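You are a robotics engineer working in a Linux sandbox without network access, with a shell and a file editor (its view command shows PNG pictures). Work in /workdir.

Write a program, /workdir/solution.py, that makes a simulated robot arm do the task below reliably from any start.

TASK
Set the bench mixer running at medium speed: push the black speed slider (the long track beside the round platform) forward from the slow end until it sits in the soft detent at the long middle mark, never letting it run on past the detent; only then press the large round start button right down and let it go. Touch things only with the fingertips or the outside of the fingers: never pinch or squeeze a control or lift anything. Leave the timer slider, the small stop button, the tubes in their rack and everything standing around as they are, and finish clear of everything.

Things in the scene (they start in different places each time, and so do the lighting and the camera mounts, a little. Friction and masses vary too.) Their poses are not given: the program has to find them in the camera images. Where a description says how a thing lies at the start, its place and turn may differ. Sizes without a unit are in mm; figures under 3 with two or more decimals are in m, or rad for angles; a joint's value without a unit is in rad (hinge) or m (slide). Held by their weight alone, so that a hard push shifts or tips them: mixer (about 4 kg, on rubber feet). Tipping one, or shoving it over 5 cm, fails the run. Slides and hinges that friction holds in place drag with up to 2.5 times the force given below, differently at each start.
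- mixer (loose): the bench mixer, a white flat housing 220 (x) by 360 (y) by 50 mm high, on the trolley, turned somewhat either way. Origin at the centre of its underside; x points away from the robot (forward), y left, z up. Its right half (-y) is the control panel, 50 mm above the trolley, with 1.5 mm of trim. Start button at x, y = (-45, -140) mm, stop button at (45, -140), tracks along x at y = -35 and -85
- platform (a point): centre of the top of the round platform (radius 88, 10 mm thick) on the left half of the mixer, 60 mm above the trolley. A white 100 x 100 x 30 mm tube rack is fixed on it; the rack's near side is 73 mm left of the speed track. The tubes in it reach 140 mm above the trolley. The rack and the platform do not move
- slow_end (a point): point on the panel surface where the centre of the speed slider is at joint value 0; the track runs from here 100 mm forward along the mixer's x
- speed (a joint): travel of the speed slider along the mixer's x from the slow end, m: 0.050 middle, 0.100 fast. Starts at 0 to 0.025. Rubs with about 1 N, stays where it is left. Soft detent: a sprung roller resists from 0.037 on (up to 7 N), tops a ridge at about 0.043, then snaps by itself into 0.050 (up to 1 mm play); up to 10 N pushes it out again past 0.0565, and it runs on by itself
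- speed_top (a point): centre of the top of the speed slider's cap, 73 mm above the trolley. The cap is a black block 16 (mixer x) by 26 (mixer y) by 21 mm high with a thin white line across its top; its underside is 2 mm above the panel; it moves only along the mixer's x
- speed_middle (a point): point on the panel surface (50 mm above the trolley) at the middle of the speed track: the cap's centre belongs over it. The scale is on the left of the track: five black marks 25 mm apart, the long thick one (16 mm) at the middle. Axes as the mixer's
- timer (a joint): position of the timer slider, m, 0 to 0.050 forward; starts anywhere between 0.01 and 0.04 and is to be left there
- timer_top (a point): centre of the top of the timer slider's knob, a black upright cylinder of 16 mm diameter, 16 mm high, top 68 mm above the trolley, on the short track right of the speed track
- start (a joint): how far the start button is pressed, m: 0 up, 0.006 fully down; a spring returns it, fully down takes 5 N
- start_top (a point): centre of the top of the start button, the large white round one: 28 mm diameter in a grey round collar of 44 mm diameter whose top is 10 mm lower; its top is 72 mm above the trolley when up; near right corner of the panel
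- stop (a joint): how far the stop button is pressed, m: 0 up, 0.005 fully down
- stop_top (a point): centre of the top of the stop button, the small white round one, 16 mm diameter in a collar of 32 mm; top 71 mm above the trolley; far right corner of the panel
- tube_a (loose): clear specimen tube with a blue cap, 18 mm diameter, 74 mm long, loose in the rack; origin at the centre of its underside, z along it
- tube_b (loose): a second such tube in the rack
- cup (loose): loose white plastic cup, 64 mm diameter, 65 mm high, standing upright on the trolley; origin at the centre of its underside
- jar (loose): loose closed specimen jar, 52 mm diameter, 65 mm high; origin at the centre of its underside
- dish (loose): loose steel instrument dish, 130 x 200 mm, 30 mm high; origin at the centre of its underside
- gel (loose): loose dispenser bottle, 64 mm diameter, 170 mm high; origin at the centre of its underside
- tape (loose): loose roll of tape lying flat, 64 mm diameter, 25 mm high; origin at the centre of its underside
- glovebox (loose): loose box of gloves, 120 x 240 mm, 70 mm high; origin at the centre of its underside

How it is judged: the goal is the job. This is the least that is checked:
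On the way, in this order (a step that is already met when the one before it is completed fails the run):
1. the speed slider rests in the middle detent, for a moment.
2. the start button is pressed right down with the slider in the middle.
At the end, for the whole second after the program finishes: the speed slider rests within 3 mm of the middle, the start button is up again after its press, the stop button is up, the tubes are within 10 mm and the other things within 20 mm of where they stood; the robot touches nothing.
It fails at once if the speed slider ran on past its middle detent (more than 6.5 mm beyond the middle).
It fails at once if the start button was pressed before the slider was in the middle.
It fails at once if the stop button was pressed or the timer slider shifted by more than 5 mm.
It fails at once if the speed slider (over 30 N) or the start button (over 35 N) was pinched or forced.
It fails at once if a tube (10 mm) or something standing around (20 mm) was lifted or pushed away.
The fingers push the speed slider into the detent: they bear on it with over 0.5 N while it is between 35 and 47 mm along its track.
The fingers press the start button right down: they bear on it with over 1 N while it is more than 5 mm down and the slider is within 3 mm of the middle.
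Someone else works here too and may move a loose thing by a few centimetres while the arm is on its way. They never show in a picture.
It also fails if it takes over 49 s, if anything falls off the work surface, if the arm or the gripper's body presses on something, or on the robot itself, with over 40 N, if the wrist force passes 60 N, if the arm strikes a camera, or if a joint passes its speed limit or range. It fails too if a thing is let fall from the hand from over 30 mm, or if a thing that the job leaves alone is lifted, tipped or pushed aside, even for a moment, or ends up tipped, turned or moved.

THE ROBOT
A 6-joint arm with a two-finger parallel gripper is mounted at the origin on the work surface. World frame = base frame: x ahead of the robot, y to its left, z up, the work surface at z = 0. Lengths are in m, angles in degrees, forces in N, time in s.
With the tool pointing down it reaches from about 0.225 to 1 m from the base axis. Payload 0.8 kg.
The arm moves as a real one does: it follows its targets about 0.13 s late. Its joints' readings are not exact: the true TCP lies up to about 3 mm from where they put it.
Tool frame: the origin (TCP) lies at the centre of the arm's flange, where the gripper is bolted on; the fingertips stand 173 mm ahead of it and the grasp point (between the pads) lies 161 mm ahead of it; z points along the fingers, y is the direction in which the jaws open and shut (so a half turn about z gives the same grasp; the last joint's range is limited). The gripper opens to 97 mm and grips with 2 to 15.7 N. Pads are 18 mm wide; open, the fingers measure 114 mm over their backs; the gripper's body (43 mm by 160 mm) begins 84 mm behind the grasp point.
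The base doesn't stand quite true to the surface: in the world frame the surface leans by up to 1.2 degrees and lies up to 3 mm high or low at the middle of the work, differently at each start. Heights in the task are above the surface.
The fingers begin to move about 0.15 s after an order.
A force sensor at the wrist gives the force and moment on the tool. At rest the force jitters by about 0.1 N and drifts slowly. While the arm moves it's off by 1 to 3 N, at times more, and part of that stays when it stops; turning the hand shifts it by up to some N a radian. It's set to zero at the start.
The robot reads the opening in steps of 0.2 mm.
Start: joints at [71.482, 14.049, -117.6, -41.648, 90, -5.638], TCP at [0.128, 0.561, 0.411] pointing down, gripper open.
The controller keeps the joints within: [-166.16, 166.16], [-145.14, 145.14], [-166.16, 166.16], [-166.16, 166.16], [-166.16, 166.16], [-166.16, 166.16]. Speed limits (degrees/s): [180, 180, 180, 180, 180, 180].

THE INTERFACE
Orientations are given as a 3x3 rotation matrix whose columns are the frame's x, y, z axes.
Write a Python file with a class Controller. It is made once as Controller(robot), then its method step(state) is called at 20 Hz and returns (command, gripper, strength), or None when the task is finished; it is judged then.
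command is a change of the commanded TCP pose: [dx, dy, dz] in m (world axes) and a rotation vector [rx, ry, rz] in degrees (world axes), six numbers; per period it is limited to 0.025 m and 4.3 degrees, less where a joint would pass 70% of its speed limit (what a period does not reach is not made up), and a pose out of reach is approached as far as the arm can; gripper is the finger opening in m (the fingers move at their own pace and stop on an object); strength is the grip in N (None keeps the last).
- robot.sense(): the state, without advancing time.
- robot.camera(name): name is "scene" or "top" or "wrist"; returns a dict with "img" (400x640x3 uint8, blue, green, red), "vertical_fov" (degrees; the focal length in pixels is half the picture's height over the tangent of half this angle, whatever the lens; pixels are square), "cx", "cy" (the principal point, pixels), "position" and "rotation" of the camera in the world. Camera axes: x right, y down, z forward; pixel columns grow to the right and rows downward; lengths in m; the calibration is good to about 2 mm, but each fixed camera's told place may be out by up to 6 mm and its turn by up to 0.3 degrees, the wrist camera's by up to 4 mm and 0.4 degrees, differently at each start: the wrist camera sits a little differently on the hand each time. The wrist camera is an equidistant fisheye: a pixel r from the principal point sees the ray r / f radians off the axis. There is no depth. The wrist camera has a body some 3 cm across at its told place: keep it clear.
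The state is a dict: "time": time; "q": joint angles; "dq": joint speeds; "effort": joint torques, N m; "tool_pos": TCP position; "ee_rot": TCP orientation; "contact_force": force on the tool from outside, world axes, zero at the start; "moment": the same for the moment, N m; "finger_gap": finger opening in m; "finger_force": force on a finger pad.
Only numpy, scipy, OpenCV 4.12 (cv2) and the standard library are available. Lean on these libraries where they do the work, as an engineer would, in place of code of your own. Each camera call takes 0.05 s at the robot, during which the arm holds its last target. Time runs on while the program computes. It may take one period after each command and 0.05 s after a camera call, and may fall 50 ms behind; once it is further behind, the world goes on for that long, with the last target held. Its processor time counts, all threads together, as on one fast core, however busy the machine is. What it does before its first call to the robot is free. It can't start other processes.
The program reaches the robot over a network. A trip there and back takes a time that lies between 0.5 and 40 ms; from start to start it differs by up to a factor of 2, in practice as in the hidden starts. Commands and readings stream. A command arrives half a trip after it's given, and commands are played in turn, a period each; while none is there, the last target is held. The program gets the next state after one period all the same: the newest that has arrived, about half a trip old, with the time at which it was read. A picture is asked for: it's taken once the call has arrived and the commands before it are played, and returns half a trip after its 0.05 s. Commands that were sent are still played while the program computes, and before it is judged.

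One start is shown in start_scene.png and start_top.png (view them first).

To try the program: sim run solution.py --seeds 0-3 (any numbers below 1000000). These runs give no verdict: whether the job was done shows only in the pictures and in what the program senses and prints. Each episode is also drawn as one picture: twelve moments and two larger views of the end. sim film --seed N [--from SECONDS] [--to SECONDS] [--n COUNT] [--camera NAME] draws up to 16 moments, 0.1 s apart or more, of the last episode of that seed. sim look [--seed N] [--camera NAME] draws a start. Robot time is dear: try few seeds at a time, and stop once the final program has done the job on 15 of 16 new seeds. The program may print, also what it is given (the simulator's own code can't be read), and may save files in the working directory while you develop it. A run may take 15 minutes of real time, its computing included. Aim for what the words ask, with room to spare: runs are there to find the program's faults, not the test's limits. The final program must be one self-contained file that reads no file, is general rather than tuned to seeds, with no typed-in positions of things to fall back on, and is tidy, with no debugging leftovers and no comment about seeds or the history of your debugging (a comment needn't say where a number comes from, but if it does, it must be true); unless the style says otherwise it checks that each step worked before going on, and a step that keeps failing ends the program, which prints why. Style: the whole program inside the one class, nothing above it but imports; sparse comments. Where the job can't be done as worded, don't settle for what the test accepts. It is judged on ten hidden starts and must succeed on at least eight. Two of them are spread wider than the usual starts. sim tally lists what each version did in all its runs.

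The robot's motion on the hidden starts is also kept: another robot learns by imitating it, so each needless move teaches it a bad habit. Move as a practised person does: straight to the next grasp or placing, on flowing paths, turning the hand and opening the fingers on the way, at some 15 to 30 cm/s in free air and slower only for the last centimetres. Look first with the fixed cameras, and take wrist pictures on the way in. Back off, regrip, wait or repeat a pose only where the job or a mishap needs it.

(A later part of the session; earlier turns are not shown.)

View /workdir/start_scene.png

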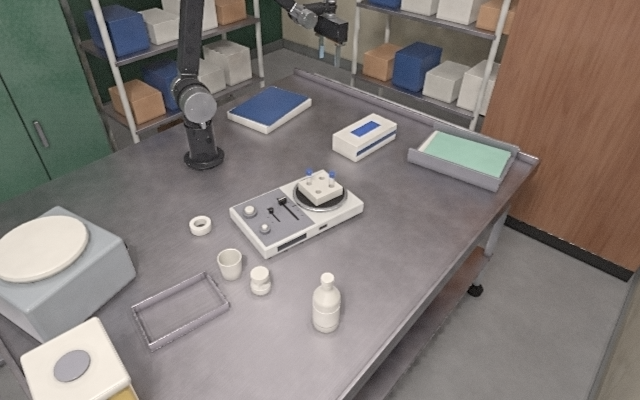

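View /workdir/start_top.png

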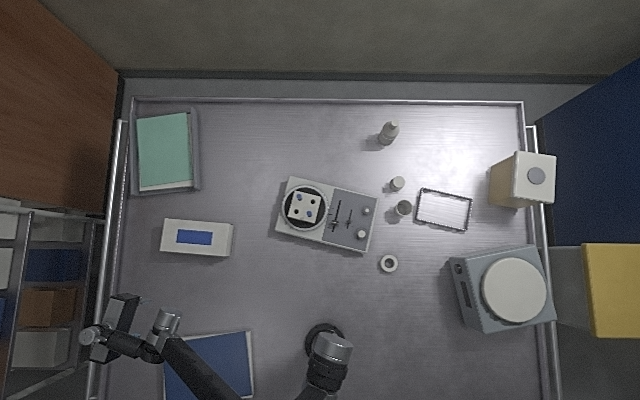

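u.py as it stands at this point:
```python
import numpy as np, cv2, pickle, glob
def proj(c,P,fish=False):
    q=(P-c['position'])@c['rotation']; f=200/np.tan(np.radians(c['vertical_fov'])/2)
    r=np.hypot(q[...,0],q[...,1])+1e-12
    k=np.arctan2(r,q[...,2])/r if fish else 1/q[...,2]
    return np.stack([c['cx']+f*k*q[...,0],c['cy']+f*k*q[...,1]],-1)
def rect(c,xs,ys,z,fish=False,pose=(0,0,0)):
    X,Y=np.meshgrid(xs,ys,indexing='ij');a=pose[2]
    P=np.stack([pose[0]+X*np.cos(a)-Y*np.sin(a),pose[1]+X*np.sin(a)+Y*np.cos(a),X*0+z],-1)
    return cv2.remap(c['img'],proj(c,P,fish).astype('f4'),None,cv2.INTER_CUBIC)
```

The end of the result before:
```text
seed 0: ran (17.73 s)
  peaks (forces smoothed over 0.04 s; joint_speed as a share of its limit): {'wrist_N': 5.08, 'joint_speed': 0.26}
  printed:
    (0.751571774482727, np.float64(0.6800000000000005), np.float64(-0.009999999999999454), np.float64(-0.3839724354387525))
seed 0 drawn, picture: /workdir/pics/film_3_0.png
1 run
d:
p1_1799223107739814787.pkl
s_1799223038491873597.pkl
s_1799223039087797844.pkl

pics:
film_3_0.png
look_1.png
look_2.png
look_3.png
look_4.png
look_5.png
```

```bash
cd /workdir; python3 -c "
from u import *
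d=pickle.load(open(sorted(glob.glob('d/p1_*'))[-1],'rb'))
im=[p[0]['img'] for p in d['pics']][1:]
im=[im[i] for i in (0,2,4,5,7,9)]
cv2.imwrite('m.png',np.vstack([np.hstack(im[i:i+2]) for i in (0,2,4)]))
import matplotlib; matplotlib.use('Agg')
" ; python3 -c "
from u import *
np.set_printoptions(precision=2,suppress=True,linewidth=150)
d=pickle.load(open(sorted(glob.glob('d/p1_*'))[-1],'rb'))
m,x,y,a=d['m'];M=np.array([[np.cos(a),-np.sin(a),0],[np.sin(a),np.cos(a),0],[0,0,1]]);o=np.array([x,y,.173])
for st,p in d['log'][::3]: print('%.2f'%st['time'],(p-o)@M*1e3,(st['tool_pos']-o)@M*1e3,st['contact_force']@M,'%.4f'%st['finger_gap'],st['finger_force'])
"
```

View /workdir/m.png

View /workdir/pics/film_3_0.png

```text
0.00 [-724.82  321.81  237.41] [-725.35  322.1   237.44] [0. 0. 0.] 0.0966 0.0
0.26 [-717.13  317.55  236.96] [-725.35  322.1   237.43] [-0.05  0.08  0.02] 0.0966 0.0
0.41 [-701.05  308.65  236.03] [-720.22  319.99  236.63] [-0.7   0.06  0.2 ] 0.0817 0.0
0.56 [-677.55  295.65  234.66] [-704.77  311.03  236.02] [-0.74  0.58 -0.5 ] 0.0598 0.0
0.71 [-647.59  279.07  232.93] [-681.65  298.22  235.43] [-0.69 -0.36  0.29] 0.0377 0.0
0.86 [-612.15  259.46  230.87] [-652.55  282.2   233.98] [ 0.76 -0.51 -0.06] 0.0153 0.0
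1.01 [-572.19  237.35  228.55] [-618.08  263.16  232.05] [ 0.6   0.65 -0.32] 0.0011 0.0
1.16 [-528.69  213.28  226.03] [-579.    241.5   229.85] [ 0.75  0.45 -0.07] 0.0004 0.0
1.31 [-482.6   187.78  223.35] [-536.24  217.79  227.45] [-0.54 -0.07 -0.48] 0.0004 0.0
1.46 [-434.89  161.38  220.59] [-490.76  192.56  224.87] [ 1.07 -0.2  -0.56] 0.0004 0.0
1.61 [-386.55  134.63  217.78] [-443.5   166.35  222.18] [0.82 0.91 0.65] 0.0004 0.0
1.76 [-338.52  108.05  215.  ] [-395.89  139.07  221.47] [ 1.24  0.18 -0.48] 0.0004 0.0
1.91 [-291.79   82.19  212.29] [-350.5   110.11  217.56] [ 2.   -0.85 -0.02] 0.0004 0.0
2.06 [-247.31   57.58  209.71] [-304.35   84.09  214.33] [ 1.99 -0.54  0.13] 0.0004 0.0
2.21 [-206.06   34.76  207.31] [-259.7    59.59  211.94] [ 1.   -1.52  0.07] 0.0004 0.0
2.36 [-169.01   14.25  205.16] [-217.96   36.71  210.  ] [ 1.65 -1.01 -0.26] 0.0004 0.0
2.51 [-137.12   -3.39  203.31] [-180.14   15.96  208.24] [ 1.82 -2.02 -0.65] 0.0004 0.0
2.66 [-111.36  -17.65  201.82] [-147.35   -2.14  206.41] [ 2.37 -1.38 -0.07] 0.0004 0.0
2.81 [-92.7  -27.97 200.74] [-119.49  -16.58  204.74] [ 2.48 -1.57 -0.23] 0.0004 0.0
2.96 [-82.1  -33.84 200.12] [-97.41 -26.76 202.63] [ 2.26 -1.71  0.25] 0.0004 0.0
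3.11 [-80. -35. 200.] [-84.49 -32.99 201.11] [ 2.61 -1.26 -0.11] 0.0004 0.0
3.26 [-80. -35. 200.] [-80.55 -34.82 200.71] [ 2.32 -1.64  0.03] 0.0004 0.0
3.41 [-80.   -35.   199.55] [-80.33 -34.81 200.81] [ 2.05 -1.79 -0.  ] 0.0004 0.0
3.62 [-80.   -35.   193.75] [-80.16 -34.77 200.58] [ 1.93 -1.86 -0.19] 0.0004 0.0
3.77 [-80.   -35.   183.73] [-78.7  -34.36 197.42] [ 2.21 -1.86  0.24] 0.0004 0.0
3.92 [-80.   -35.   172.66] [-77.91 -34.16 188.79] [ 2.03 -1.6  -0.06] 0.0004 0.0
4.08 [-80.   -35.   163.69] [-79.17 -34.51 175.87] [ 2.45 -1.81  0.26] 0.0004 0.0
4.22 [-80. -35. 160.] [-79.69 -34.65 165.8 ] [ 2.47 -1.95  0.02] 0.0004 0.0
4.38 [-80. -35. 160.] [-79.91 -34.71 160.93] [ 1.99 -1.65 -0.25] 0.0004 0.0
4.53 [-80. -35. 160.] [-79.91 -34.71 160.78] [ 2.15 -1.61 -0.02] 0.0004 0.0
4.73 [-80.   -35.   156.31] [-79.9  -34.7  160.84] [ 2.25 -1.8  -0.02] 0.0004 0.0
4.88 [-80.   -35.   147.34] [-80.05 -34.74 158.55] [ 2.35 -1.83  0.34] 0.0004 0.0
5.03 [-80.   -35.   136.27] [-80.1  -34.77 149.91] [ 2.41 -1.75 -0.06] 0.0004 0.0
5.18 [-80.   -35.   126.25] [-79.96 -35.11 138.64] [ 2.37 -2.31 -0.22] 0.0004 0.0
5.33 [-80.   -35.   120.45] [-79.92 -35.2  128.19] [ 2.24 -1.7  -0.28] 0.0004 0.0
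5.48 [-80. -35. 120.] [-79.95 -35.19 121.59] [ 2.18 -1.86 -0.14] 0.0004 0.0
5.63 [-80. -35. 120.] [-79.89 -35.17 120.61] [ 2.13 -1.67  0.09] 0.0004 0.0
5.85 [-80.   -35.   118.71] [-79.88 -35.18 120.66] [ 2.22 -1.72 -0.01] 0.0004 0.0
6.00 [-80.   -35.   113.04] [-79.71 -35.13 120.5 ] [ 2.41 -1.45  0.37] 0.0004 0.0
6.15 [-80. -35. 105.] [-79.89 -35.18 115.28] [ 2.1  -1.65  0.29] 0.0004 0.0
6.30 [-80.   -35.    96.96] [-79.93 -35.19 107.06] [ 2.   -2.13  0.11] 0.0004 0.0
6.45 [-80.   -35.    91.29] [-79.93 -35.19  98.74] [ 2.11 -1.58 -0.09] 0.0004 0.0
6.60 [-80. -35.  90.] [-79.94 -35.19  92.57] [ 2.15 -1.87 -0.12] 0.0004 0.0
6.75 [-80. -35.  90.] [-79.91 -35.19  90.59] [ 2.21 -1.55  0.06] 0.0004 0.0
6.90 [-80.   -35.    89.71] [-79.89 -35.18  90.68] [ 2.07 -1.72  0.13] 0.0004 0.0
7.11 [-80.   -35.    85.94] [-79.85 -35.18  90.8 ] [ 1.94 -1.55  0.33] 0.0004 0.0
7.26 [-80.   -35.    79.42] [-79.65 -35.12  88.08] [ 2.17 -1.48  0.02] 0.0004 0.0
7.41 [-80.   -35.    72.23] [-79.95 -35.19  81.32] [ 1.96 -1.56  0.21] 0.0004 0.0
7.56 [-80.  -35.   66.4] [-79.94 -35.18  73.95] [ 2.29 -1.46 -0.07] 0.0004 0.0
7.71 [-80. -35.  64.] [-79.94 -35.19  67.78] [ 2.   -1.49 -0.08] 0.0004 0.0
7.86 [-80. -35.  64.] [-79.94 -35.19  64.75] [ 2.28 -1.66  0.09] 0.0004 0.0
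8.01 [-80. -35.  64.] [-79.91 -35.19  64.67] [ 2.24 -1.7   0.15] 0.0004 0.0
8.22 [-79.16 -35.    64.  ] [-79.9  -35.18  64.69] [ 2.31 -1.71  0.13] 0.0004 0.0
8.38 [-76.88 -35.    64.  ] [-79.9  -35.18  64.69] [ 2.29 -1.62 -0.08] 0.0004 0.0
8.53 [-73.52 -35.    64.  ] [-79.87 -35.17  63.4 ] [ 1.84 -1.56 -0.25] 0.0004 0.0
8.68 [-69.44 -35.    64.  ] [-76.2  -34.15  63.59] [ 2.29 -1.87 -0.22] 0.0004 0.0
8.82 [-65. -35.  64.] [-71.55 -32.89  64.33] [ 2.09 -1.59 -0.39] 0.0004 0.0
8.97 [-60.56 -35.    64.  ] [-66.63 -33.21  64.58] [ 2.27 -2.06  0.27] 0.0004 0.0
9.12 [-56.48 -35.    64.  ] [-61.67 -34.1   64.69] [ 2.22 -1.71  0.24] 0.0004 0.0
9.28 [-53.12 -35.    64.  ] [-57.26 -34.65  64.73] [ 2.19 -1.64  0.25] 0.0004 0.0
9.43 [-50.84 -35.    64.  ] [-53.69 -34.85  64.74] [ 2.16 -1.65  0.21] 0.0004 0.0
9.57 [-50. -35.  64.] [-51.21 -34.89  64.75] [ 2.28 -1.71 -0.08] 0.0004 0.0
9.72 [-50. -35.  64.] [-50.12 -34.89  64.77] [ 2.15 -1.82 -0.1 ] 0.0004 0.0
9.88 [-50. -35.  64.] [-50.04 -34.87  64.75] [ 2.15 -1.78 -0.02] 0.0004 0.0
10.08 [-49.58 -35.    64.  ] [-50.05 -34.87  64.75] [ 2.17 -1.76 -0.  ] 0.0004 0.0
10.23 [-48.44 -35.    64.  ] [-49.86 -34.82  64.83] [ 1.86 -1.83 -0.03] 0.0004 0.0
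10.38 [-46.76 -35.    64.  ] [-48.67 -34.53  64.88] [ 2.02 -1.56 -0.  ] 0.0004 0.0
10.53 [-44.72 -35.    64.  ] [-47.09 -34.92  64.53] [ 1.94 -1.59 -0.11] 0.0004 0.0
10.68 [-42.5 -35.   64. ] [-45.3  -35.03  64.36] [ 2.21 -2.13  0.39] 0.0004 0.0
10.83 [-40.28 -35.    64.  ] [-42.99 -34.96  64.55] [ 2.16 -1.71 -0.22] 0.0004 0.0
10.98 [-38.24 -35.    64.  ] [-40.63 -34.9   64.76] [ 2.31 -1.88 -0.25] 0.0004 0.0
11.13 [-36.56 -35.    64.  ] [-38.59 -34.87  64.78] [ 1.31 -1.99  0.78] 0.0004 0.5587905482389033
11.28 [-35.42 -35.    64.  ] [-36.74 -34.83  64.9 ] [ 2.04 -1.83  0.05] 0.0004 0.0
11.43 [-35. -35.  64.] [-35.55 -34.84  64.84] [ 2.32 -1.68 -0.15] 0.0004 0.0
11.58 [-35. -35.  64.] [-34.98 -34.82  64.9 ] [ 2.2  -1.7  -0.06] 0.0004 0.0
11.73 [-35. -35.  64.] [-34.92 -34.81  64.94] [ 2.22 -1.61 -0.  ] 0.0004 0.0
11.95 [-34.69 -35.    64.  ] [-34.94 -34.82  64.85] [ 2.27 -1.62 -0.11] 0.0004 0.0
12.10 [-33.86 -35.    64.  ] [-34.94 -34.81  64.85] [ 2.26 -1.66  0.02] 0.0004 0.0
12.25 [-32.62 -35.    64.  ] [-34.1  -34.64  64.84] [ 2.07 -1.11 -0.01] 0.0004 0.0
12.40 [-31.13 -35.    64.  ] [-32.96 -34.98  64.37] [ 1.61 -1.48 -0.25] 0.0004 0.0
12.55 [-29.5 -35.   64. ] [-31.42 -35.01  64.57] [ 1.77 -3.66 -0.52] 0.0004 0.05417263135313988
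12.70 [-27.87 -35.    64.  ] [-30.4  -35.07  63.98] [-0.66 -1.88  0.32] 0.0004 1.4036647604370955
12.85 [-26.38 -35.    64.  ] [-28.75 -34.99  63.99] [-1.88 -2.18  0.06] 0.0004 2.1605390955846815
13.00 [-25.14 -35.    64.  ] [-26.37 -34.82  64.95] [ 2.41 -2.18 -1.35] 0.0004 0.0
13.15 [-24.31 -35.    64.  ] [-24.8  -34.75  65.47] [ 2.4  -1.55 -0.03] 0.0004 0.0
13.30 [-24. -35.  64.] [-24.08 -34.77  65.27] [ 2.25 -1.81 -0.16] 0.0004 0.0
13.45 [-24. -35.  64.] [-23.9  -34.82  64.98] [ 1.96 -1.69  0.14] 0.0004 0.0
13.60 [-24. -35.  64.] [-23.9  -34.82  64.91] [ 2.01 -1.78  0.05] 0.0004 0.0
13.81 [-24.36 -35.    66.19] [-23.9  -34.84  64.88] [ 1.95 -1.8   0.09] 0.0004 0.0
13.96 [-25.3  -35.    71.78] [-24.04 -34.86  64.36] [ 1.75 -1.89  0.37] 0.0004 0.0
14.11 [-26.55 -35.    79.31] [-24.37 -34.93  67.18] [ 2.19 -1.61  0.02] 0.0004 0.0
14.26 [-27.89 -35.    87.33] [-24.88 -35.05  77.67] [ 2.31 -1.84 -0.35] 0.0004 0.0
14.41 [-29.06 -35.    94.38] [-25.64 -35.25  87.88] [ 2.59 -1.75  0.03] 0.0004 0.0
14.56 [-29.83 -35.    98.99] [-27.41 -35.69  95.1 ] [ 2.29 -1.76 -0.  ] 0.0004 0.0
14.71 [-30. -35. 100.] [-28.84 -36.05  99.63] [ 2.18 -1.69  0.04] 0.0004 0.0
14.86 [-30. -35. 100.] [-29.33 -36.17 101.03] [ 2.18 -1.78 -0.05] 0.0004 0.0
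15.01 [-30.11 -35.76  99.93] [-29.49 -36.21 100.82] [ 2.15 -1.74 -0.03] 0.0004 0.0
15.22 [-31.56 -45.92  98.96] [-30.03 -35.83 100.46] [ 2.32 -1.51  0.21] 0.0004 0.0
15.38 [-34.23 -64.58  97.18] [-32.6  -40.51  99.27] [ 2.55 -1.39  0.21] 0.0004 0.0
15.53 [-37.5 -87.5  95. ] [-34.69 -58.67  98.  ] [ 2.08 -1.61 -0.09] 0.0004 0.0
15.68 [ -40.77 -110.42   92.82] [-37.31 -82.65  96.03] [ 2.92 -1.48 -0.1 ] 0.0004 0.0
15.82 [ -43.44 -129.08   91.04] [ -40.31 -106.59   93.88] [ 2.35 -1.53  0.09] 0.0004 0.0
15.97 [ -44.89 -139.24   90.07] [ -43.   -126.29   92.03] [ 2.12 -1.63 -0.18] 0.0004 0.0
16.12 [ -45. -140.   90.] [ -44.64 -137.84   90.93] [ 2.32 -1.92 -0.16] 0.0004 0.0
16.27 [ -45. -140.   90.] [ -44.94 -139.97   90.78] [ 2.25 -1.69  0.1 ] 0.0004 0.0
Traceback (most recent call last):
  File "<string>", line 7, in <module>
    import matplotlib; matplotlib.use('Agg')
    ^^^^^^^^^^^^^^^^^
ModuleNotFoundError: No module named 'matplotlib'
```

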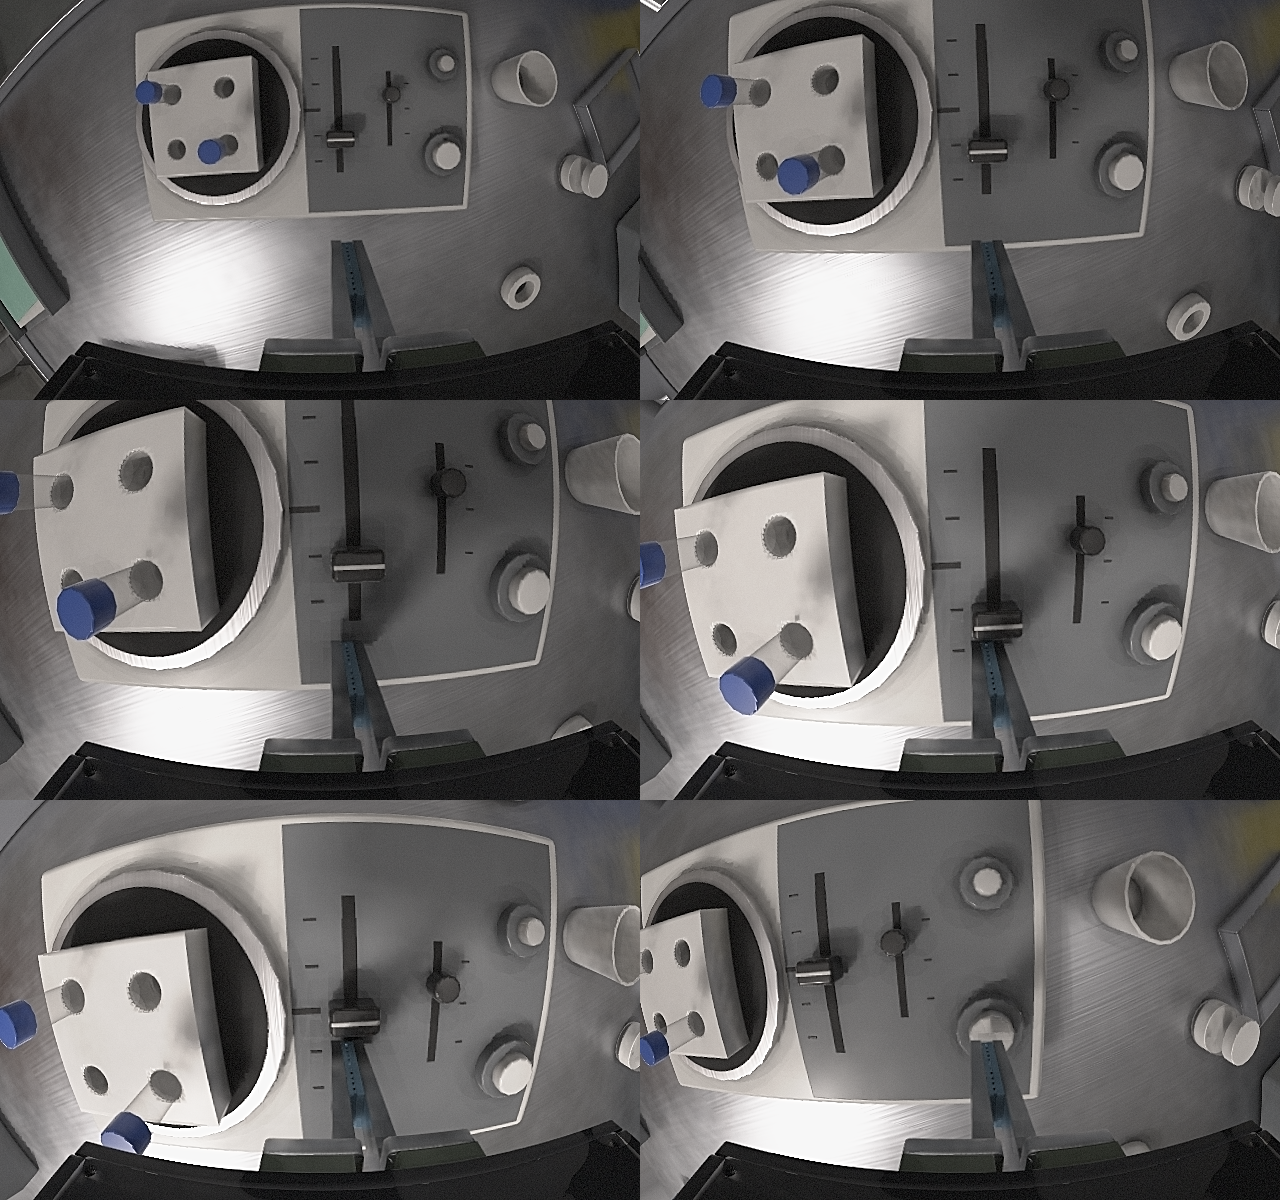

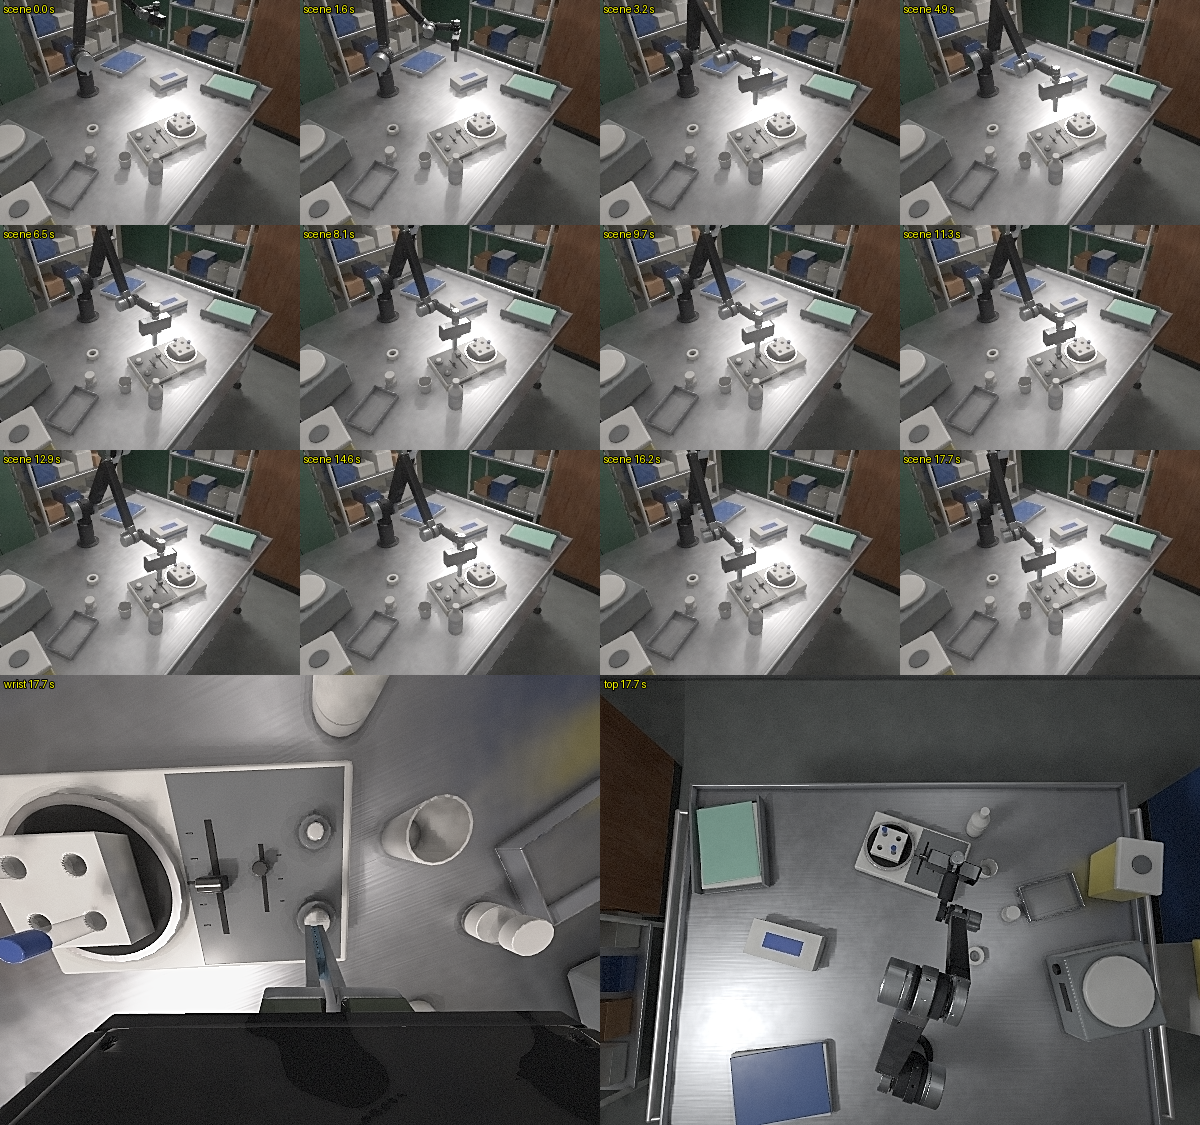

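```bash
cd /workdir; python3 -c "
from u import *
d=pickle.load(open(sorted(glob.glob('d/p1_*'))[-1],'rb'))
m,x,y,a=d['m']
o=[]
for i in (3,9):
  im=rect(d['pics'][i][0],np.arange(.125,-.125,-.0003),np.arange(.02,-.195,-.0003),.051,True,(x,y,a))
  im=np.clip(im*1.5,0,255).astype('u1')
  for k in range(-120,121,20): cv2.putText(im,str(k),(0,int((125-k)/.3)),0,.4,(0,0,255)); cv2.line(im,(30,int((125-k)/.3)),(45,int((125-k)/.3)),(0,0,255))
  for k in range(-180,21,20): cv2.putText(im,str(k),(int((20-k)/.3),12),0,.4,(0,0,255)); cv2.line(im,(int((20-k)/.3),12),(int((20-k)/.3),25),(0,0,255))
  o.append(im)
cv2.imwrite('m.png',np.hstack(o))
cv2.imwrite('m2.png',np.hstack([cv2.resize(np.clip(d['pics'][i][0]['img'][170:370,290:420]*2.,0,255).astype('u1'),None,fx=3.5,fy=3.5,interpolation=2) for i in (1,5,8)]))
for c,st in d['pics']:
  R=st['ee_rot'];print(R.T@(c['position']-st['tool_pos']), proj(c,st['tool_pos']+np.array([[.009,0,.173],[.009,.0085,.173],[.009,-.0085,.173]])@R.T,True).ravel())
"
```

View /workdir/m.png

View /workdir/m2.png

```text
[ 0.07362958 -0.01287747  0.02002933] [345.79299799 234.96610651 361.51620483 234.82022523 329.94513681
 235.04554104]
[ 0.07363962 -0.01287738  0.02000608] [345.79151307 234.97737679 361.5123996  234.83163759 329.94602973
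 235.0566689 ]
[ 0.07363759 -0.01287166  0.02001485] [345.78309886 234.97786951 361.50492001 234.83232843 329.93671587
 235.0569536 ]
[ 0.07363821 -0.01286666  0.02002686] [345.77118174 234.98275293 361.49410891 234.83673951 329.92371373
 235.06229403]
[ 0.07362779 -0.01287345  0.02002215] [345.78237853 234.96421396 361.50511152 234.81863305 329.93504347
 235.04335389]
[ 0.07364071 -0.01287725  0.02000928] [345.79028309 234.98274544 361.51141835 234.83715177 329.9445472
 235.06187992]
[ 0.07363509 -0.01287647  0.02001961] [345.78888246 234.97271792 361.5110968  234.82720824 329.94204931
 235.05177602]
[ 0.07362961 -0.01287393  0.02002894] [345.7763669  234.95442889 361.49958399 234.80885002 329.92853098
 235.03357957]
[ 0.07363246 -0.01286607  0.02002274] [345.76541357 234.96891891 361.48818048 234.82326839 329.91811649
 235.04812046]
[ 0.07363146 -0.01287524  0.02001816] [345.78495448 234.96786274 361.5071867  234.82194377 329.93811323
 235.04734049]
[ 0.07363056 -0.01287455  0.02002413] [345.77946183 234.96707183 361.50225082 234.82168315 329.93205952
 235.0460132 ]
```

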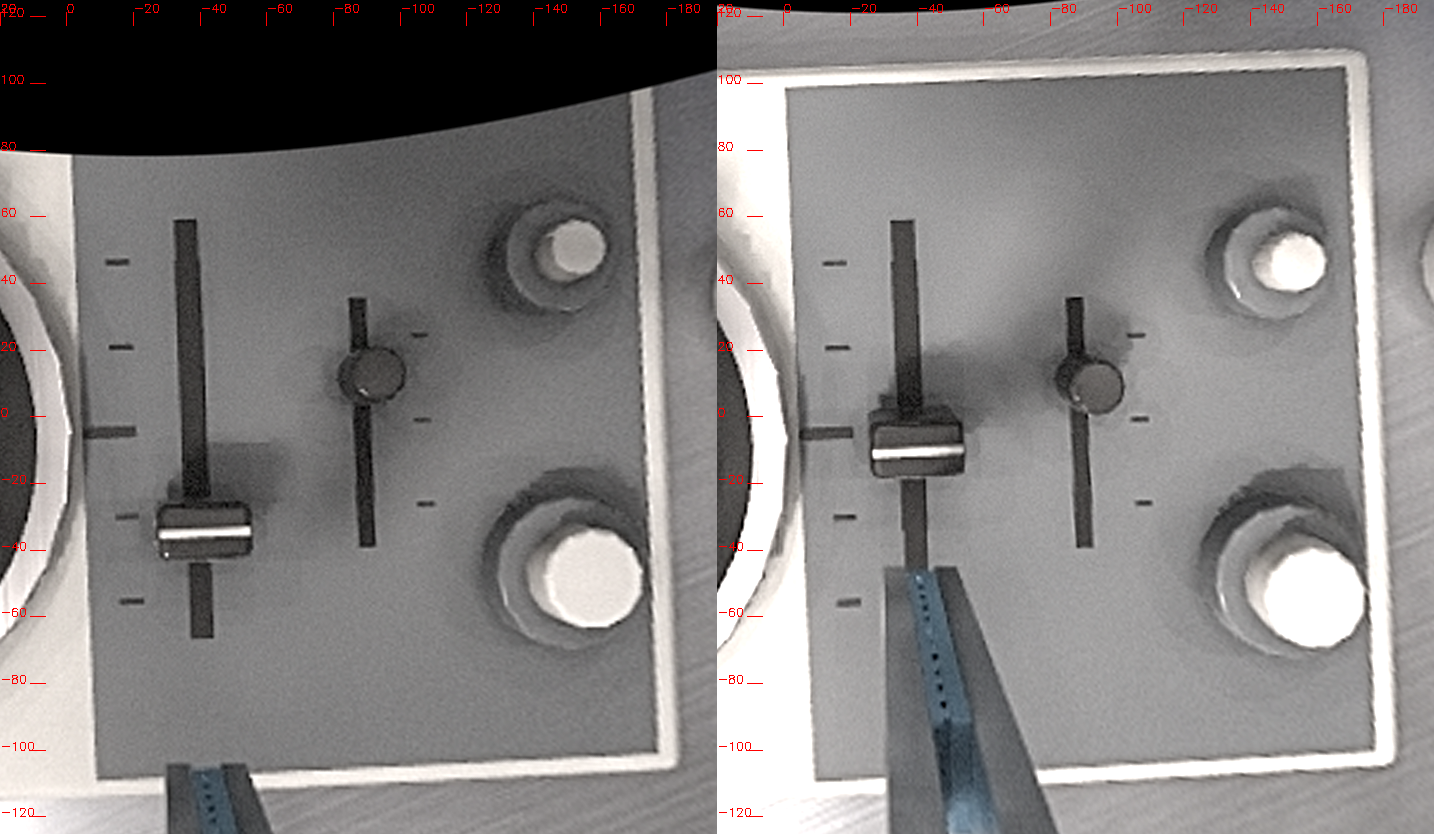

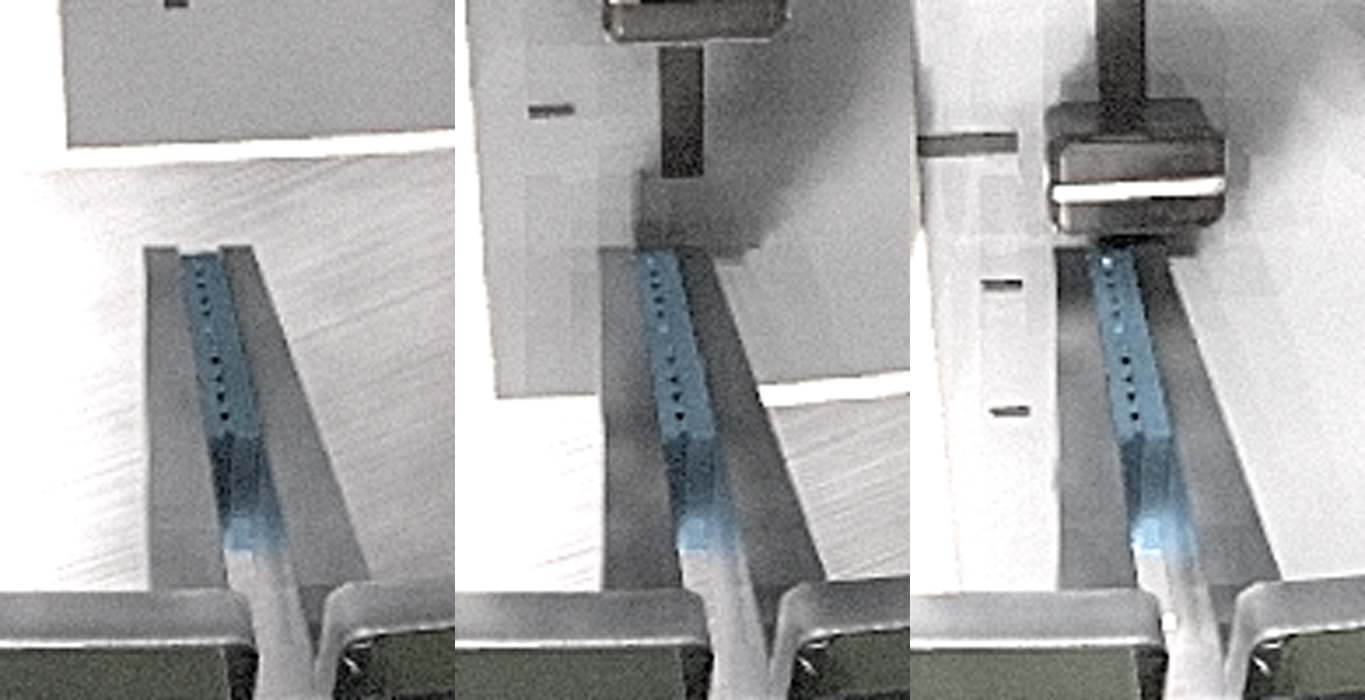

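```bash
cd /workdir; cat > solution.py <<'E'
import cv2
import numpy as np
from scipy.ndimage import gaussian_filter1d, map_coordinates
from scipy.optimize import least_squares
from scipy.spatial.transform import Rotation


class Controller:
    """Pushes the mixer's speed slider into its middle detent, then presses start.

    Lengths are in mm. The shut fingers point down; goals are places, in the mixer's
    frame, for the "nose": the middle of the fingertips' front edge.
    """

    DT = 0.05
    TRIES = 3
    TIME_LIMIT = 44.0
    FINGER_LENGTH = 173.0
    FINGER_HALF_WIDTH = 9.0
    CRUISE, ACCEL = 270.0, 700.0

    PANEL_Z = 51.0
    TRACK_Y = -35.0
    CAP_TOP, CAP_HALF = 73.0, 8.0
    BUTTON = (-45.0, -140.0, 72.0)
    BUTTON_TRAVEL = 6.0
    HOVER_Z, CLEAR_Z, PUSH_Z = 175.0, 92.0, 62.0

    class Failure(Exception):
        pass

    def __init__(self, robot):
        cv2.setNumThreads(1)
        self.robot = robot
        self.whole_templates = self.make_templates(4.0, 180, 220, 0, 3)
        self.panel_templates = self.make_templates(3.0, 120, 105, -87, 2)
        self.edge_points, self.edge_normals = self.make_edges()
        self.origin = self.axes = self.cap_x = None
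        self.nose = np.array([self.FINGER_HALF_WIDTH, 0.0, self.FINGER_LENGTH])
        self.velocity = np.zeros(3)
        self.turn_rate = 0.0
        self.job = self.run()

    def step(self, state):
        self.state = state
        command = next(self.job, None)
        return None if command is None else (command, 0.0, 5.0)

    # The job

    def run(self):
        self.target = 1000 * np.array(self.state["tool_pos"])
        self.target_rot = np.array(self.state["ee_rot"])
        try:
            self.find_mixer()
            yield from self.approach()
            yield from self.set_speed()
            yield from self.press_start()
            print("Done: the slider is in the middle detent and start was pressed.")
        except self.Failure as why:
            print("Giving up:", why)
            if self.origin is not None:
                x, y, z = self.to_mixer(self.target)
                yield from self.move([x, y, max(z, 130.0)], 150)

    def approach(self):
        hover = [-70.0, self.TRACK_Y, self.HOVER_Z]
        yield from self.move(hover, self.CRUISE, blend=60, end_speed=200)
        for attempt in range(self.TRIES):
            if self.look():
                return
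            yield from self.move(np.add(hover, [0, 0, 30 * attempt]), 150)
            yield from self.settle()
        raise self.Failure("the wrist camera does not find the control panel")

    def set_speed(self):
        aim = -2.0
        for _ in range(self.TRIES + 1):
            yield from self.line_up()
            start = self.cap_x - self.CAP_HALF - 10
            landed = yield from self.move([start, self.TRACK_Y, self.PUSH_Z], 110, blend=5,
                                          end_speed=45, max_force=10)
            if landed:
                pushed = yield from self.move([aim - self.CAP_HALF, self.TRACK_Y, self.PUSH_Z], 45,
                                              accel=120, max_force=16)
                if pushed:
                    yield from self.settle()
                    aim = min(aim + 2, 2.0)
            x, y, _ = self.to_mixer(self.target)
            yield from self.move([x - 10, y - 4, self.CLEAR_Z], 150, blend=12, end_speed=120)
            yield from self.look_again()
            if abs(self.cap_x) < 2.5:
                return
            if self.cap_x > 0:
                raise self.Failure("the slider is beyond the middle detent")
        raise self.Failure("the slider does not go into the middle detent")

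    def line_up(self):
        """Comes to just above and behind the cap, following it if the mixer has been moved."""
        for _ in range(self.TRIES + 1):
            goal = [self.cap_x - self.CAP_HALF - 13, self.TRACK_Y, self.CLEAR_Z]
            yield from self.move(goal, 200, blend=10, end_speed=100)
            yield from self.look_again(find_nose=True)
            x, y, _ = self.to_mixer(self.target)
            if 6 < self.cap_x - self.CAP_HALF - x < 28 and abs(y - self.TRACK_Y) < 10:
                return
        raise self.Failure("cannot line up behind the slider")

    def press_start(self):
        x, y, top = self.BUTTON
        x += self.FINGER_HALF_WIDTH
        yield from self.move([x, y, self.CLEAR_Z + 2], 220, blend=14, end_speed=70)
        for _ in range(self.TRIES):
            yield from self.move([x, y, top + 7], 70, blend=1, end_speed=20)
            pressed = yield from self.press(x, y, top)
            yield from self.move([x, y, 130.0 if pressed else self.CLEAR_Z], 150)
            yield from self.settle()
            if pressed:
                return
            yield from self.look_again()
        raise self.Failure("the start button does not go right down")

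    def press(self, x, y, top):
        zero = self.force()[2]
        while self.to_mixer(self.target)[2] > top - self.BUTTON_TRAVEL - 7:
            load = self.force()[2] - zero
            if load > 9:
                self.velocity[:] = 0
                return True
            yield self.advance(np.array([0, 0, -8.0]), 1000)
        return False

    # Motion

    def force(self):
        return np.array(self.state["contact_force"])

    def hand_rot(self):
        yaw = np.arctan2(self.axes[1, 0], self.axes[0, 0])
        return Rotation.from_euler("z", yaw).as_matrix() @ np.diag([1.0, -1.0, -1.0])

    def to_mixer(self, tcp):
        return (tcp + self.hand_rot() @ self.nose - self.origin) @ self.axes

    def to_tcp(self, place):
        return self.origin + self.axes @ np.asarray(place, float) - self.hand_rot() @ self.nose

    def advance(self, velocity, accel):
        """One period's command: steers towards the velocity and squares the hand to the mixer."""
        if self.state["time"] > self.TIME_LIMIT:
            self.TIME_LIMIT = np.inf
            raise self.Failure("out of time")
        change = velocity - self.velocity
        self.velocity += change * min(1.0, accel * self.DT / (np.linalg.norm(change) + 1e-9))
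        shift = self.velocity * self.DT
        self.target += shift
        turn = Rotation.from_matrix(self.hand_rot() @ self.target_rot.T).as_rotvec(degrees=True)
        angle = np.linalg.norm(turn) + 1e-9
        self.turn_rate = min(self.turn_rate + 8, 60, 5 * angle)
        turn *= self.turn_rate * self.DT / angle
        self.target_rot = Rotation.from_rotvec(turn, degrees=True).as_matrix() @ self.target_rot
        return np.r_[shift / 1000, turn]

    def move(self, goal, speed, blend=0.2, end_speed=0.0, accel=ACCEL, max_force=np.inf):
        """Heads for the goal until within blend of it; returns False if force stopped the hand."""
        zero = self.force()
        while True:
            way = self.to_tcp(goal) - self.target
            distance = np.linalg.norm(way)
            if distance <= blend:
                return True
            if np.linalg.norm(self.force() - zero) > max_force:
                self.velocity[:] = 0
                return False
            braking = np.sqrt(end_speed ** 2 + accel * (distance - blend))
            pace = min(speed, braking, distance / self.DT)
            yield self.advance(way / distance * pace, self.ACCEL * 1.5)

    def settle(self):
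        self.velocity[:] = 0
        for _ in range(6):
            if np.linalg.norm(1000 * np.array(self.state["tool_pos"]) - self.target) < 1.5:
                return
            yield self.advance(np.zeros(3), self.ACCEL)

    # The mixer's looks

    @staticmethod
    def paint(x, y):
        grey = np.full(x.shape, 0.5, np.float32)
        for area, shade in (
            ((abs(x) < 110) & (abs(y) < 180), 0.8),
            ((abs(x) < 104) & (abs(y + 90) < 84), 0.42),
            (np.hypot(x, y - 88) < 88, 0.55),
            (np.hypot(x, y - 88) < 78, 0.1),
            ((abs(x) < 50) & (abs(y - 88) < 50), 0.8),
            ((abs(x) < 62.5) & (abs(y + 35) < 3.5), 0.1),
            ((abs(x) < 37.5) & (abs(y + 85) < 2.5), 0.1),
            (np.hypot(x + 45, y + 140) < 14, 0.8),
            (np.hypot(x - 45, y + 140) < 8, 0.8),
        ):
            grey[area] = shade
        return grey

    @staticmethod
    def band_pass(grey):
        return cv2.GaussianBlur(grey, (0, 0), 1) - cv2.GaussianBlur(grey, (0, 0), 4)

    def make_templates(self, cell, half_x, half_y, centre_y, yaw_step):
        """Plan views, at a range of yaws, of the part of the mixer around (0, centre_y)."""
        u, v = np.mgrid[-half_x:half_x:cell / 3, -half_y:half_y:cell / 3] + cell / 6
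        views = {}
        for yaw in range(-60, 61, yaw_step):
            c, s = np.cos(np.radians(yaw)), np.sin(np.radians(yaw))
            fine = self.paint(c * u + s * v, c * v - s * u + centre_y)
            views[yaw] = self.band_pass(cv2.resize(fine, None, fx=1 / 3, fy=1 / 3,
                                                   interpolation=cv2.INTER_AREA))
        return cell, np.array([0.0, centre_y, self.PANEL_Z]), views

    def make_edges(self):
        """Points on the panel's printed edges, with normals that point from dark to light."""
        points, normals = [], []
        for half_x, centre_y, half_y in ((104, -90, 84), (62.5, -35, 3.5), (37.5, -85, 2.5)):
            for side in (-1, 1):
                for x in np.arange(4 - half_x, half_x - 3, 7):
                    points.append([x, centre_y + side * half_y, self.PANEL_Z])
                    normals.append([0, side, 0])
                for y in np.linspace(-0.8, 0.8, 20) * (half_y - 2) if half_y > 10 else (-1, 0, 1):
                    points.append([side * half_x, centre_y + y, self.PANEL_Z])
                    normals.append([side, 0, 0])
        for x in (-50, -25, 25, 50):
            for side in (-1, 1):
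                for y in (-14, -17):
                    points.append([x + side * 0.8, y, self.PANEL_Z])
                    normals.append([side, 0, 0])
        return np.array(points, float), np.array(normals, float)

    # Vision

    def picture(self, name):
        view = dict(self.robot.camera(name))
        view["grey"] = cv2.cvtColor(view["img"], cv2.COLOR_BGR2GRAY).astype(np.float32)
        view["f"] = view["img"].shape[0] / 2 / np.tan(np.radians(view["vertical_fov"]) / 2)
        view["position"] = 1000 * np.array(view["position"])
        view["rotation"] = np.array(view["rotation"])
        view["fisheye"] = name == "wrist"
        return view

    @staticmethod
    def project(view, points):
        ray = (points - view["position"]) @ view["rotation"]
        radius = np.hypot(ray[..., 0], ray[..., 1]) + 1e-9
        scale = np.arctan2(radius, ray[..., 2]) / radius if view["fisheye"] else 1 / ray[..., 2]
        return ray[..., :2] * (view["f"] * scale)[..., None] + [view["cx"], view["cy"]]

    def sample(self, view, points, image=None):
        """The picture's values at world points; NaN outside it."""
        pixels = self.project(view, points)
        return map_coordinates(view["grey"] if image is None else image,
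                               [pixels[..., 1], pixels[..., 0]], order=1, cval=np.nan)

    def match(self, view, templates, centre, reach, yaws):
        """Searches a plan view of the panel's plane; returns score, origin and axes."""
        cell, anchor, views = templates
        size = np.array(views[0].shape)
        corner = centre[:2] - reach - cell * (size - 1) / 2
        rows, cols = np.indices(size + int(2 * reach / cell))
        plan = self.sample(view, np.dstack([corner[0] + cell * rows, corner[1] + cell * cols,
                                            np.full(rows.shape, centre[2])]))
        unseen = np.isnan(plan)
        if unseen.all():
            return 0.0, None, None
        plan[unseen] = np.nanmedian(plan)
        plan = self.band_pass(np.sqrt(plan))
        plan[cv2.dilate(unseen.astype(np.uint8), np.ones((5, 5))) > 0] = 0
        found = []
        for yaw in filter(yaws, views):
            scores = cv2.matchTemplate(plan, views[yaw], cv2.TM_CCOEFF_NORMED)
            _, score, _, (col, row) = cv2.minMaxLoc(scores)
            found.append((score, yaw, row, col))
        if not found:
            return 0.0, None, None
        score, yaw, row, col = max(found)
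        axes = Rotation.from_euler("z", yaw, degrees=True).as_matrix()
        return score, centre + [cell * row - reach, cell * col - reach, 0] - axes @ anchor, axes

    def find_mixer(self):
        centre = np.array([580.0, 20.0, self.PANEL_Z])
        for name in ("top", "scene") * self.TRIES:
            score, origin, axes = self.match(self.picture(name), self.whole_templates, centre, 380,
                                             lambda yaw: abs(yaw) <= 48)
            if score > 0.4:
                self.origin, self.axes = origin, axes
                return
        raise self.Failure("the fixed cameras do not find the mixer")

    def fit_edges(self, view, origin, axes):
        """Refines the mixer's pose on the panel's edges; returns the share of them that fit."""
        points, normals = self.edge_points, self.edge_normals
        for reach in (6.0, 2.5, 1.5):
            offsets = np.linspace(-reach - 1, reach + 1, 41)
            spacing = offsets[1] - offsets[0]
            lines = points[:, None] + offsets[:, None] * normals[:, None]
            profiles = self.sample(view, origin + lines @ axes.T)
            seen = np.isfinite(profiles).all(axis=1)
            rise = gaussian_filter1d(np.log(np.nan_to_num(profiles) + 10), 0.4 / spacing, order=1,
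                                     mode="nearest") / spacing
            best = rise.argmax(axis=1)
            good = seen & (rise.max(axis=1) > 0.06) & (abs(offsets[best]) <= reach)
            if good.sum() < 40:
                return 0.0, origin, axes
            hits = self.project(view, origin + lines[good, best[good]] @ axes.T)
            here = origin + points[good] @ axes.T
            along = np.cross(normals[good], [0, 0, 1]) @ axes.T
            tangent = self.project(view, here + along) - self.project(view, here)
            across = tangent[:, ::-1] * [1, -1] / np.linalg.norm(tangent, axis=1)[:, None]

            def pose(p):
                return origin + p[:3], Rotation.from_rotvec(p[3:] / 100).as_matrix() @ axes

            def misfit(p):
                new_origin, new_axes = pose(p)
                pixels = self.project(view, new_origin + points[good] @ new_axes.T)
                return np.r_[((pixels - hits) * across).sum(axis=1), 30 * new_axes[:2, 2]]

            fit = least_squares(misfit, np.zeros(6), loss="soft_l1", f_scale=0.4, max_nfev=12,
                                ftol=1e-3)
            origin, axes = pose(fit.x)
        return np.sum(abs(fit.fun[:-2]) < 1) / seen.sum(), origin, axes

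    def find_cap(self, view, origin, axes):
        """The mixer x of the white line on the slider's cap, or None."""
        x, y = np.mgrid[-62:62:0.25, -9:10:2]
        top = np.dstack([x, y + self.TRACK_Y, np.full(x.shape, self.CAP_TOP)])
        shade = np.log(np.nan_to_num(self.sample(view, origin + top @ axes.T), nan=255) + 10)
        shade = gaussian_filter1d(shade, 2, axis=0)
        beside = np.max([np.roll(shade, k, axis=0) for k in (-20, -13, 13, 20)], axis=0)
        contrast = np.median(shade - beside, axis=1)
        best = contrast.argmax()
        if contrast[best] < 0.15:
            return None
        near = slice(max(best - 8, 0), best + 9)
        return np.average(x[near, 0], weights=np.maximum(contrast[near] - contrast[best] / 2, 0))

    def find_nose(self, view):
        """Finds where the blue pads end, which takes out the wrist camera's mounting error."""
        x, y = np.mgrid[-8:22:0.25, -11:11:0.25]
        tip_plane = np.dstack([x, y, np.full(x.shape, self.FINGER_LENGTH)])
        world = self.mount[0] + tip_plane @ self.mount[1].T
        image = view["img"].astype(np.float32) + 10
        blue = self.sample(self.mounted(view), world, np.log(image[..., 0] / image[..., 2]))
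        blue -= np.median(blue)
        level = np.percentile(blue, 93)
        count, labels, stats, _ = cv2.connectedComponentsWithStats(
            (blue > level / 2).astype(np.uint8))
        if level < 0.15 or count < 2:
            return False
        pads = labels == 1 + stats[1:, cv2.CC_STAT_AREA].argmax()
        widths = pads.sum(axis=1)
        end = np.flatnonzero(widths > np.median(widths[widths > 0]) / 2)[-1]
        nose = np.array([x[end, 0], y[pads & (x > x[end, 0] - 3)].mean(), self.FINGER_LENGTH])
        if np.hypot(nose[0] - self.FINGER_HALF_WIDTH, nose[1]) > 9:
            return False
        self.nose = nose
        return True

    def mounted(self, view):
        return {**view, **self.mount[2]}

    def look(self, find_nose=False):
        """Updates the mixer's pose and the cap's place from a wrist picture."""
        view = self.picture("wrist")
        share, origin, axes = self.fit_edges(view, self.origin, self.axes)
        if share < 0.6:
            yaw = np.degrees(np.arctan2(self.axes[1, 0], self.axes[0, 0]))
            centre = self.origin + self.axes @ self.panel_templates[1]
            _, origin, axes = self.match(view, self.panel_templates, centre, 90,
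                                         lambda other: abs(other - yaw) < 17)
            if origin is None:
                return False
            share, origin, axes = self.fit_edges(view, origin, axes)
        cap_x = self.find_cap(view, origin, axes) if share >= 0.5 else None
        if cap_x is None:
            return False
        self.origin, self.axes, self.cap_x = origin, axes, cap_x
        return not find_nose or self.find_nose(view)

    def look_again(self, find_nose=False):
        for _ in range(self.TRIES):
            if self.look(find_nose):
                return
            self.velocity[:] = 0
            yield from self.move(self.to_mixer(self.target) + [-8, 0, 20], 120)
            yield from self.settle()
        raise self.Failure("the wrist camera has lost the slider or the fingertips")
E
python3 - <<'E'
import re
s=open('/workdir/solution.py').read()
# camera mount: read once at rest
s=s.replace('''        world = self.mount[0] + tip_plane @ self.mount[1].T
''','')
s=s.replace('''self.sample(self.mounted(view), world, np.log''','''self.sample({**view, **self.mount}, tip_plane, np.log''')
s=s.replace('''    def mounted(self, view):
        return {**view, **self.mount[2]}

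''','''    def read_mount(self):
        """The wrist camera's told pose in the tool frame; the arm must be at rest."""
        view = self.picture("wrist")
        self.mount = {"position": (view["position"] - self.target) @ self.target_rot,
                      "rotation": self.target_rot.T @ view["rotation"]}

''')
s=s.replace('''            self.find_mixer()
''','''            self.read_mount()
            self.find_mixer()
''')
open('/workdir/solution.py','w').write(s)
E
cat > tail.py <<'E'

import pickle, time
Base=Controller
class Controller(Base):
    def __init__(s,r):
        super().__init__(r); s.log=[]; s.pics=[]; s.ev=[]
        np.set_printoptions(precision=1,suppress=True)
    def picture(s,n):
        v=super().picture(n); s.pics.append((n,{k:x for k,x in v.items() if k!='grey'},s.state['time'],s.origin,s.axes)); return v
    def match(s,*a):
        t=time.process_time(); r=super().match(*a); print('  match %.2f'%r[0],r[1],'%.0fms'%(1e3*(time.process_time()-t))); return r
    def fit_edges(s,*a):
        t=time.process_time(); r=super().fit_edges(*a); s.ev.append('%.2f/%.0fms'%(r[0],1e3*(time.process_time()-t))); return r
    def look(s,*a,**k):
        s.ev=[]; r=super().look(*a,**k)
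        print('t=%.2f look'%s.state['time'],r,s.ev,s.origin,Rotation.from_matrix(s.axes).as_euler('xyz',degrees=True),'cap',s.cap_x and round(s.cap_x,1),'nose',s.nose[:2],'at',s.to_mixer(s.target)); return r
    def step(s,st):
        c=super().step(st)
        if s.origin is not None: s.log.append((st,s.to_mixer(s.target),s.to_mixer(1e3*st['tool_pos']),st['contact_force']@s.axes))
        if c is None: pickle.dump(dict(log=s.log,pics=s.pics,mount=s.mount,first=s.pics[2][3] if len(s.pics)>2 else None),open('/workdir/d/r_%d.pkl'%time.time_ns(),'wb'))
        return c
E
cat > dev.sh <<'E'
cat solution.py tail.py > dev.py; sim run dev.py --seeds $1
E
cat > lg.py <<'E'
from u import *; import sys
np.set_printoptions(precision=1,suppress=True,linewidth=150,floatmode='fixed')
d=pickle.load(open(sorted(glob.glob('d/r_*'))[int(sys.argv[1])],'rb'));pp=None
for st,c,m,f in d['log']:
    v=0 if pp is None else np.linalg.norm(st['tool_pos']-pp[0])*1e3/(st['time']-pp[1]+1e-9); pp=st['tool_pos'],st['time']
    if st['time']>float(sys.argv[2]): print('%.2f'%st['time'],c,m,'v%.0f'%v,f,'%.1f'%st['finger_force'])
E
python3 - <<'E'
from u import *; import time
from solution import Controller
np.set_printoptions(precision=2,suppress=True,linewidth=150)
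from scipy.spatial.transform import Rotation as Ro
d=pickle.load(open(sorted(glob.glob('d/p1_*'))[-1],'rb'))
class R:
    def camera(s,n): return s.c
r=R();C=Controller(r);m,x,y,a=d['m']
r.c,st=d['pics'][0];C.target=st['tool_pos']*1e3;C.target_rot=st['ee_rot'];C.read_mount()
for c,st in d['pics'][1:]:
    C.origin=np.array([x*1e3+20,y*1e3-30,0]);C.axes=Ro.from_euler('z',a).as_matrix();r.c=c
    t=time.process_time();ok=C.look(True);t=time.process_time()-t
    print(ok,C.origin,Ro.from_matrix(C.axes).as_euler('xyz',degrees=True),C.cap_x,C.nose,C.to_mixer(st['tool_pos']*1e3),'%.3f'%t,C.fit_edges(C.picture('wrist'),C.origin,C.axes)[0])
E
```

```text
True [675.29  -7.93   2.08] [  3.09   0.28 -19.63] -28.45540479047464 [  4.5    1.12 173.  ] [-73.03 -22.22 199.87] 0.044 0.7444444444444445
True [675.35  -8.12   3.77] [  3.32  -0.04 -19.67] -28.090244957242344 [  4.5    1.31 173.  ] [-71.63 -23.8  158.71] 0.032 0.7407407407407407
True [674.92  -8.39   4.18] [  3.11   0.23 -19.69] -28.14214306210264 [  4.75   1.16 173.  ] [-71.62 -26.53 117.81] 0.037 0.7133757961783439
True [674.76  -8.95   3.96] [  2.77   0.17 -19.74] -28.170848728690185 [  4.75   1.2  173.  ] [-71.44 -28.21  87.97] 0.037 0.6948051948051948
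True [674.73  -9.11   4.75] [  2.8    0.07 -19.67] -28.058368495712298 [  5.5    1.19 173.  ] [-70.58 -29.2   61.34] 0.042 0.6351351351351351
True [674.46  -9.16   4.65] [  2.8    0.19 -19.79] -28.193687715495322 [  6.     1.32 173.  ] [-40.06 -30.18  61.51] 0.031 0.58125
True [674.59  -9.14   4.11] [  2.57   0.36 -19.85] -15.151751201985125 [  5.25   1.07 173.  ] [-25.96 -30.78  62.03] 0.036 0.5977011494252874
False [700. -40.   0.] [  0.   0. -22.] -15.151751201985125 [  5.25   1.07 173.  ] [-48.44 -15.57  64.9 ] 0.041 0.2088607594936709
True [674.85  -8.83   3.32] [  2.71   0.43 -19.75] -0.833830616656272 [  4.75   1.17 173.  ] [-21.63 -30.91  98.91] 0.039 0.6944444444444444
True [675.72  -5.55   7.83] [  5.9    1.32 -19.89] -1.0713412508481421 [  4.5    1.19 173.  ] [ -41.89 -132.97   96.21] 0.042 0.6390532544378699
```

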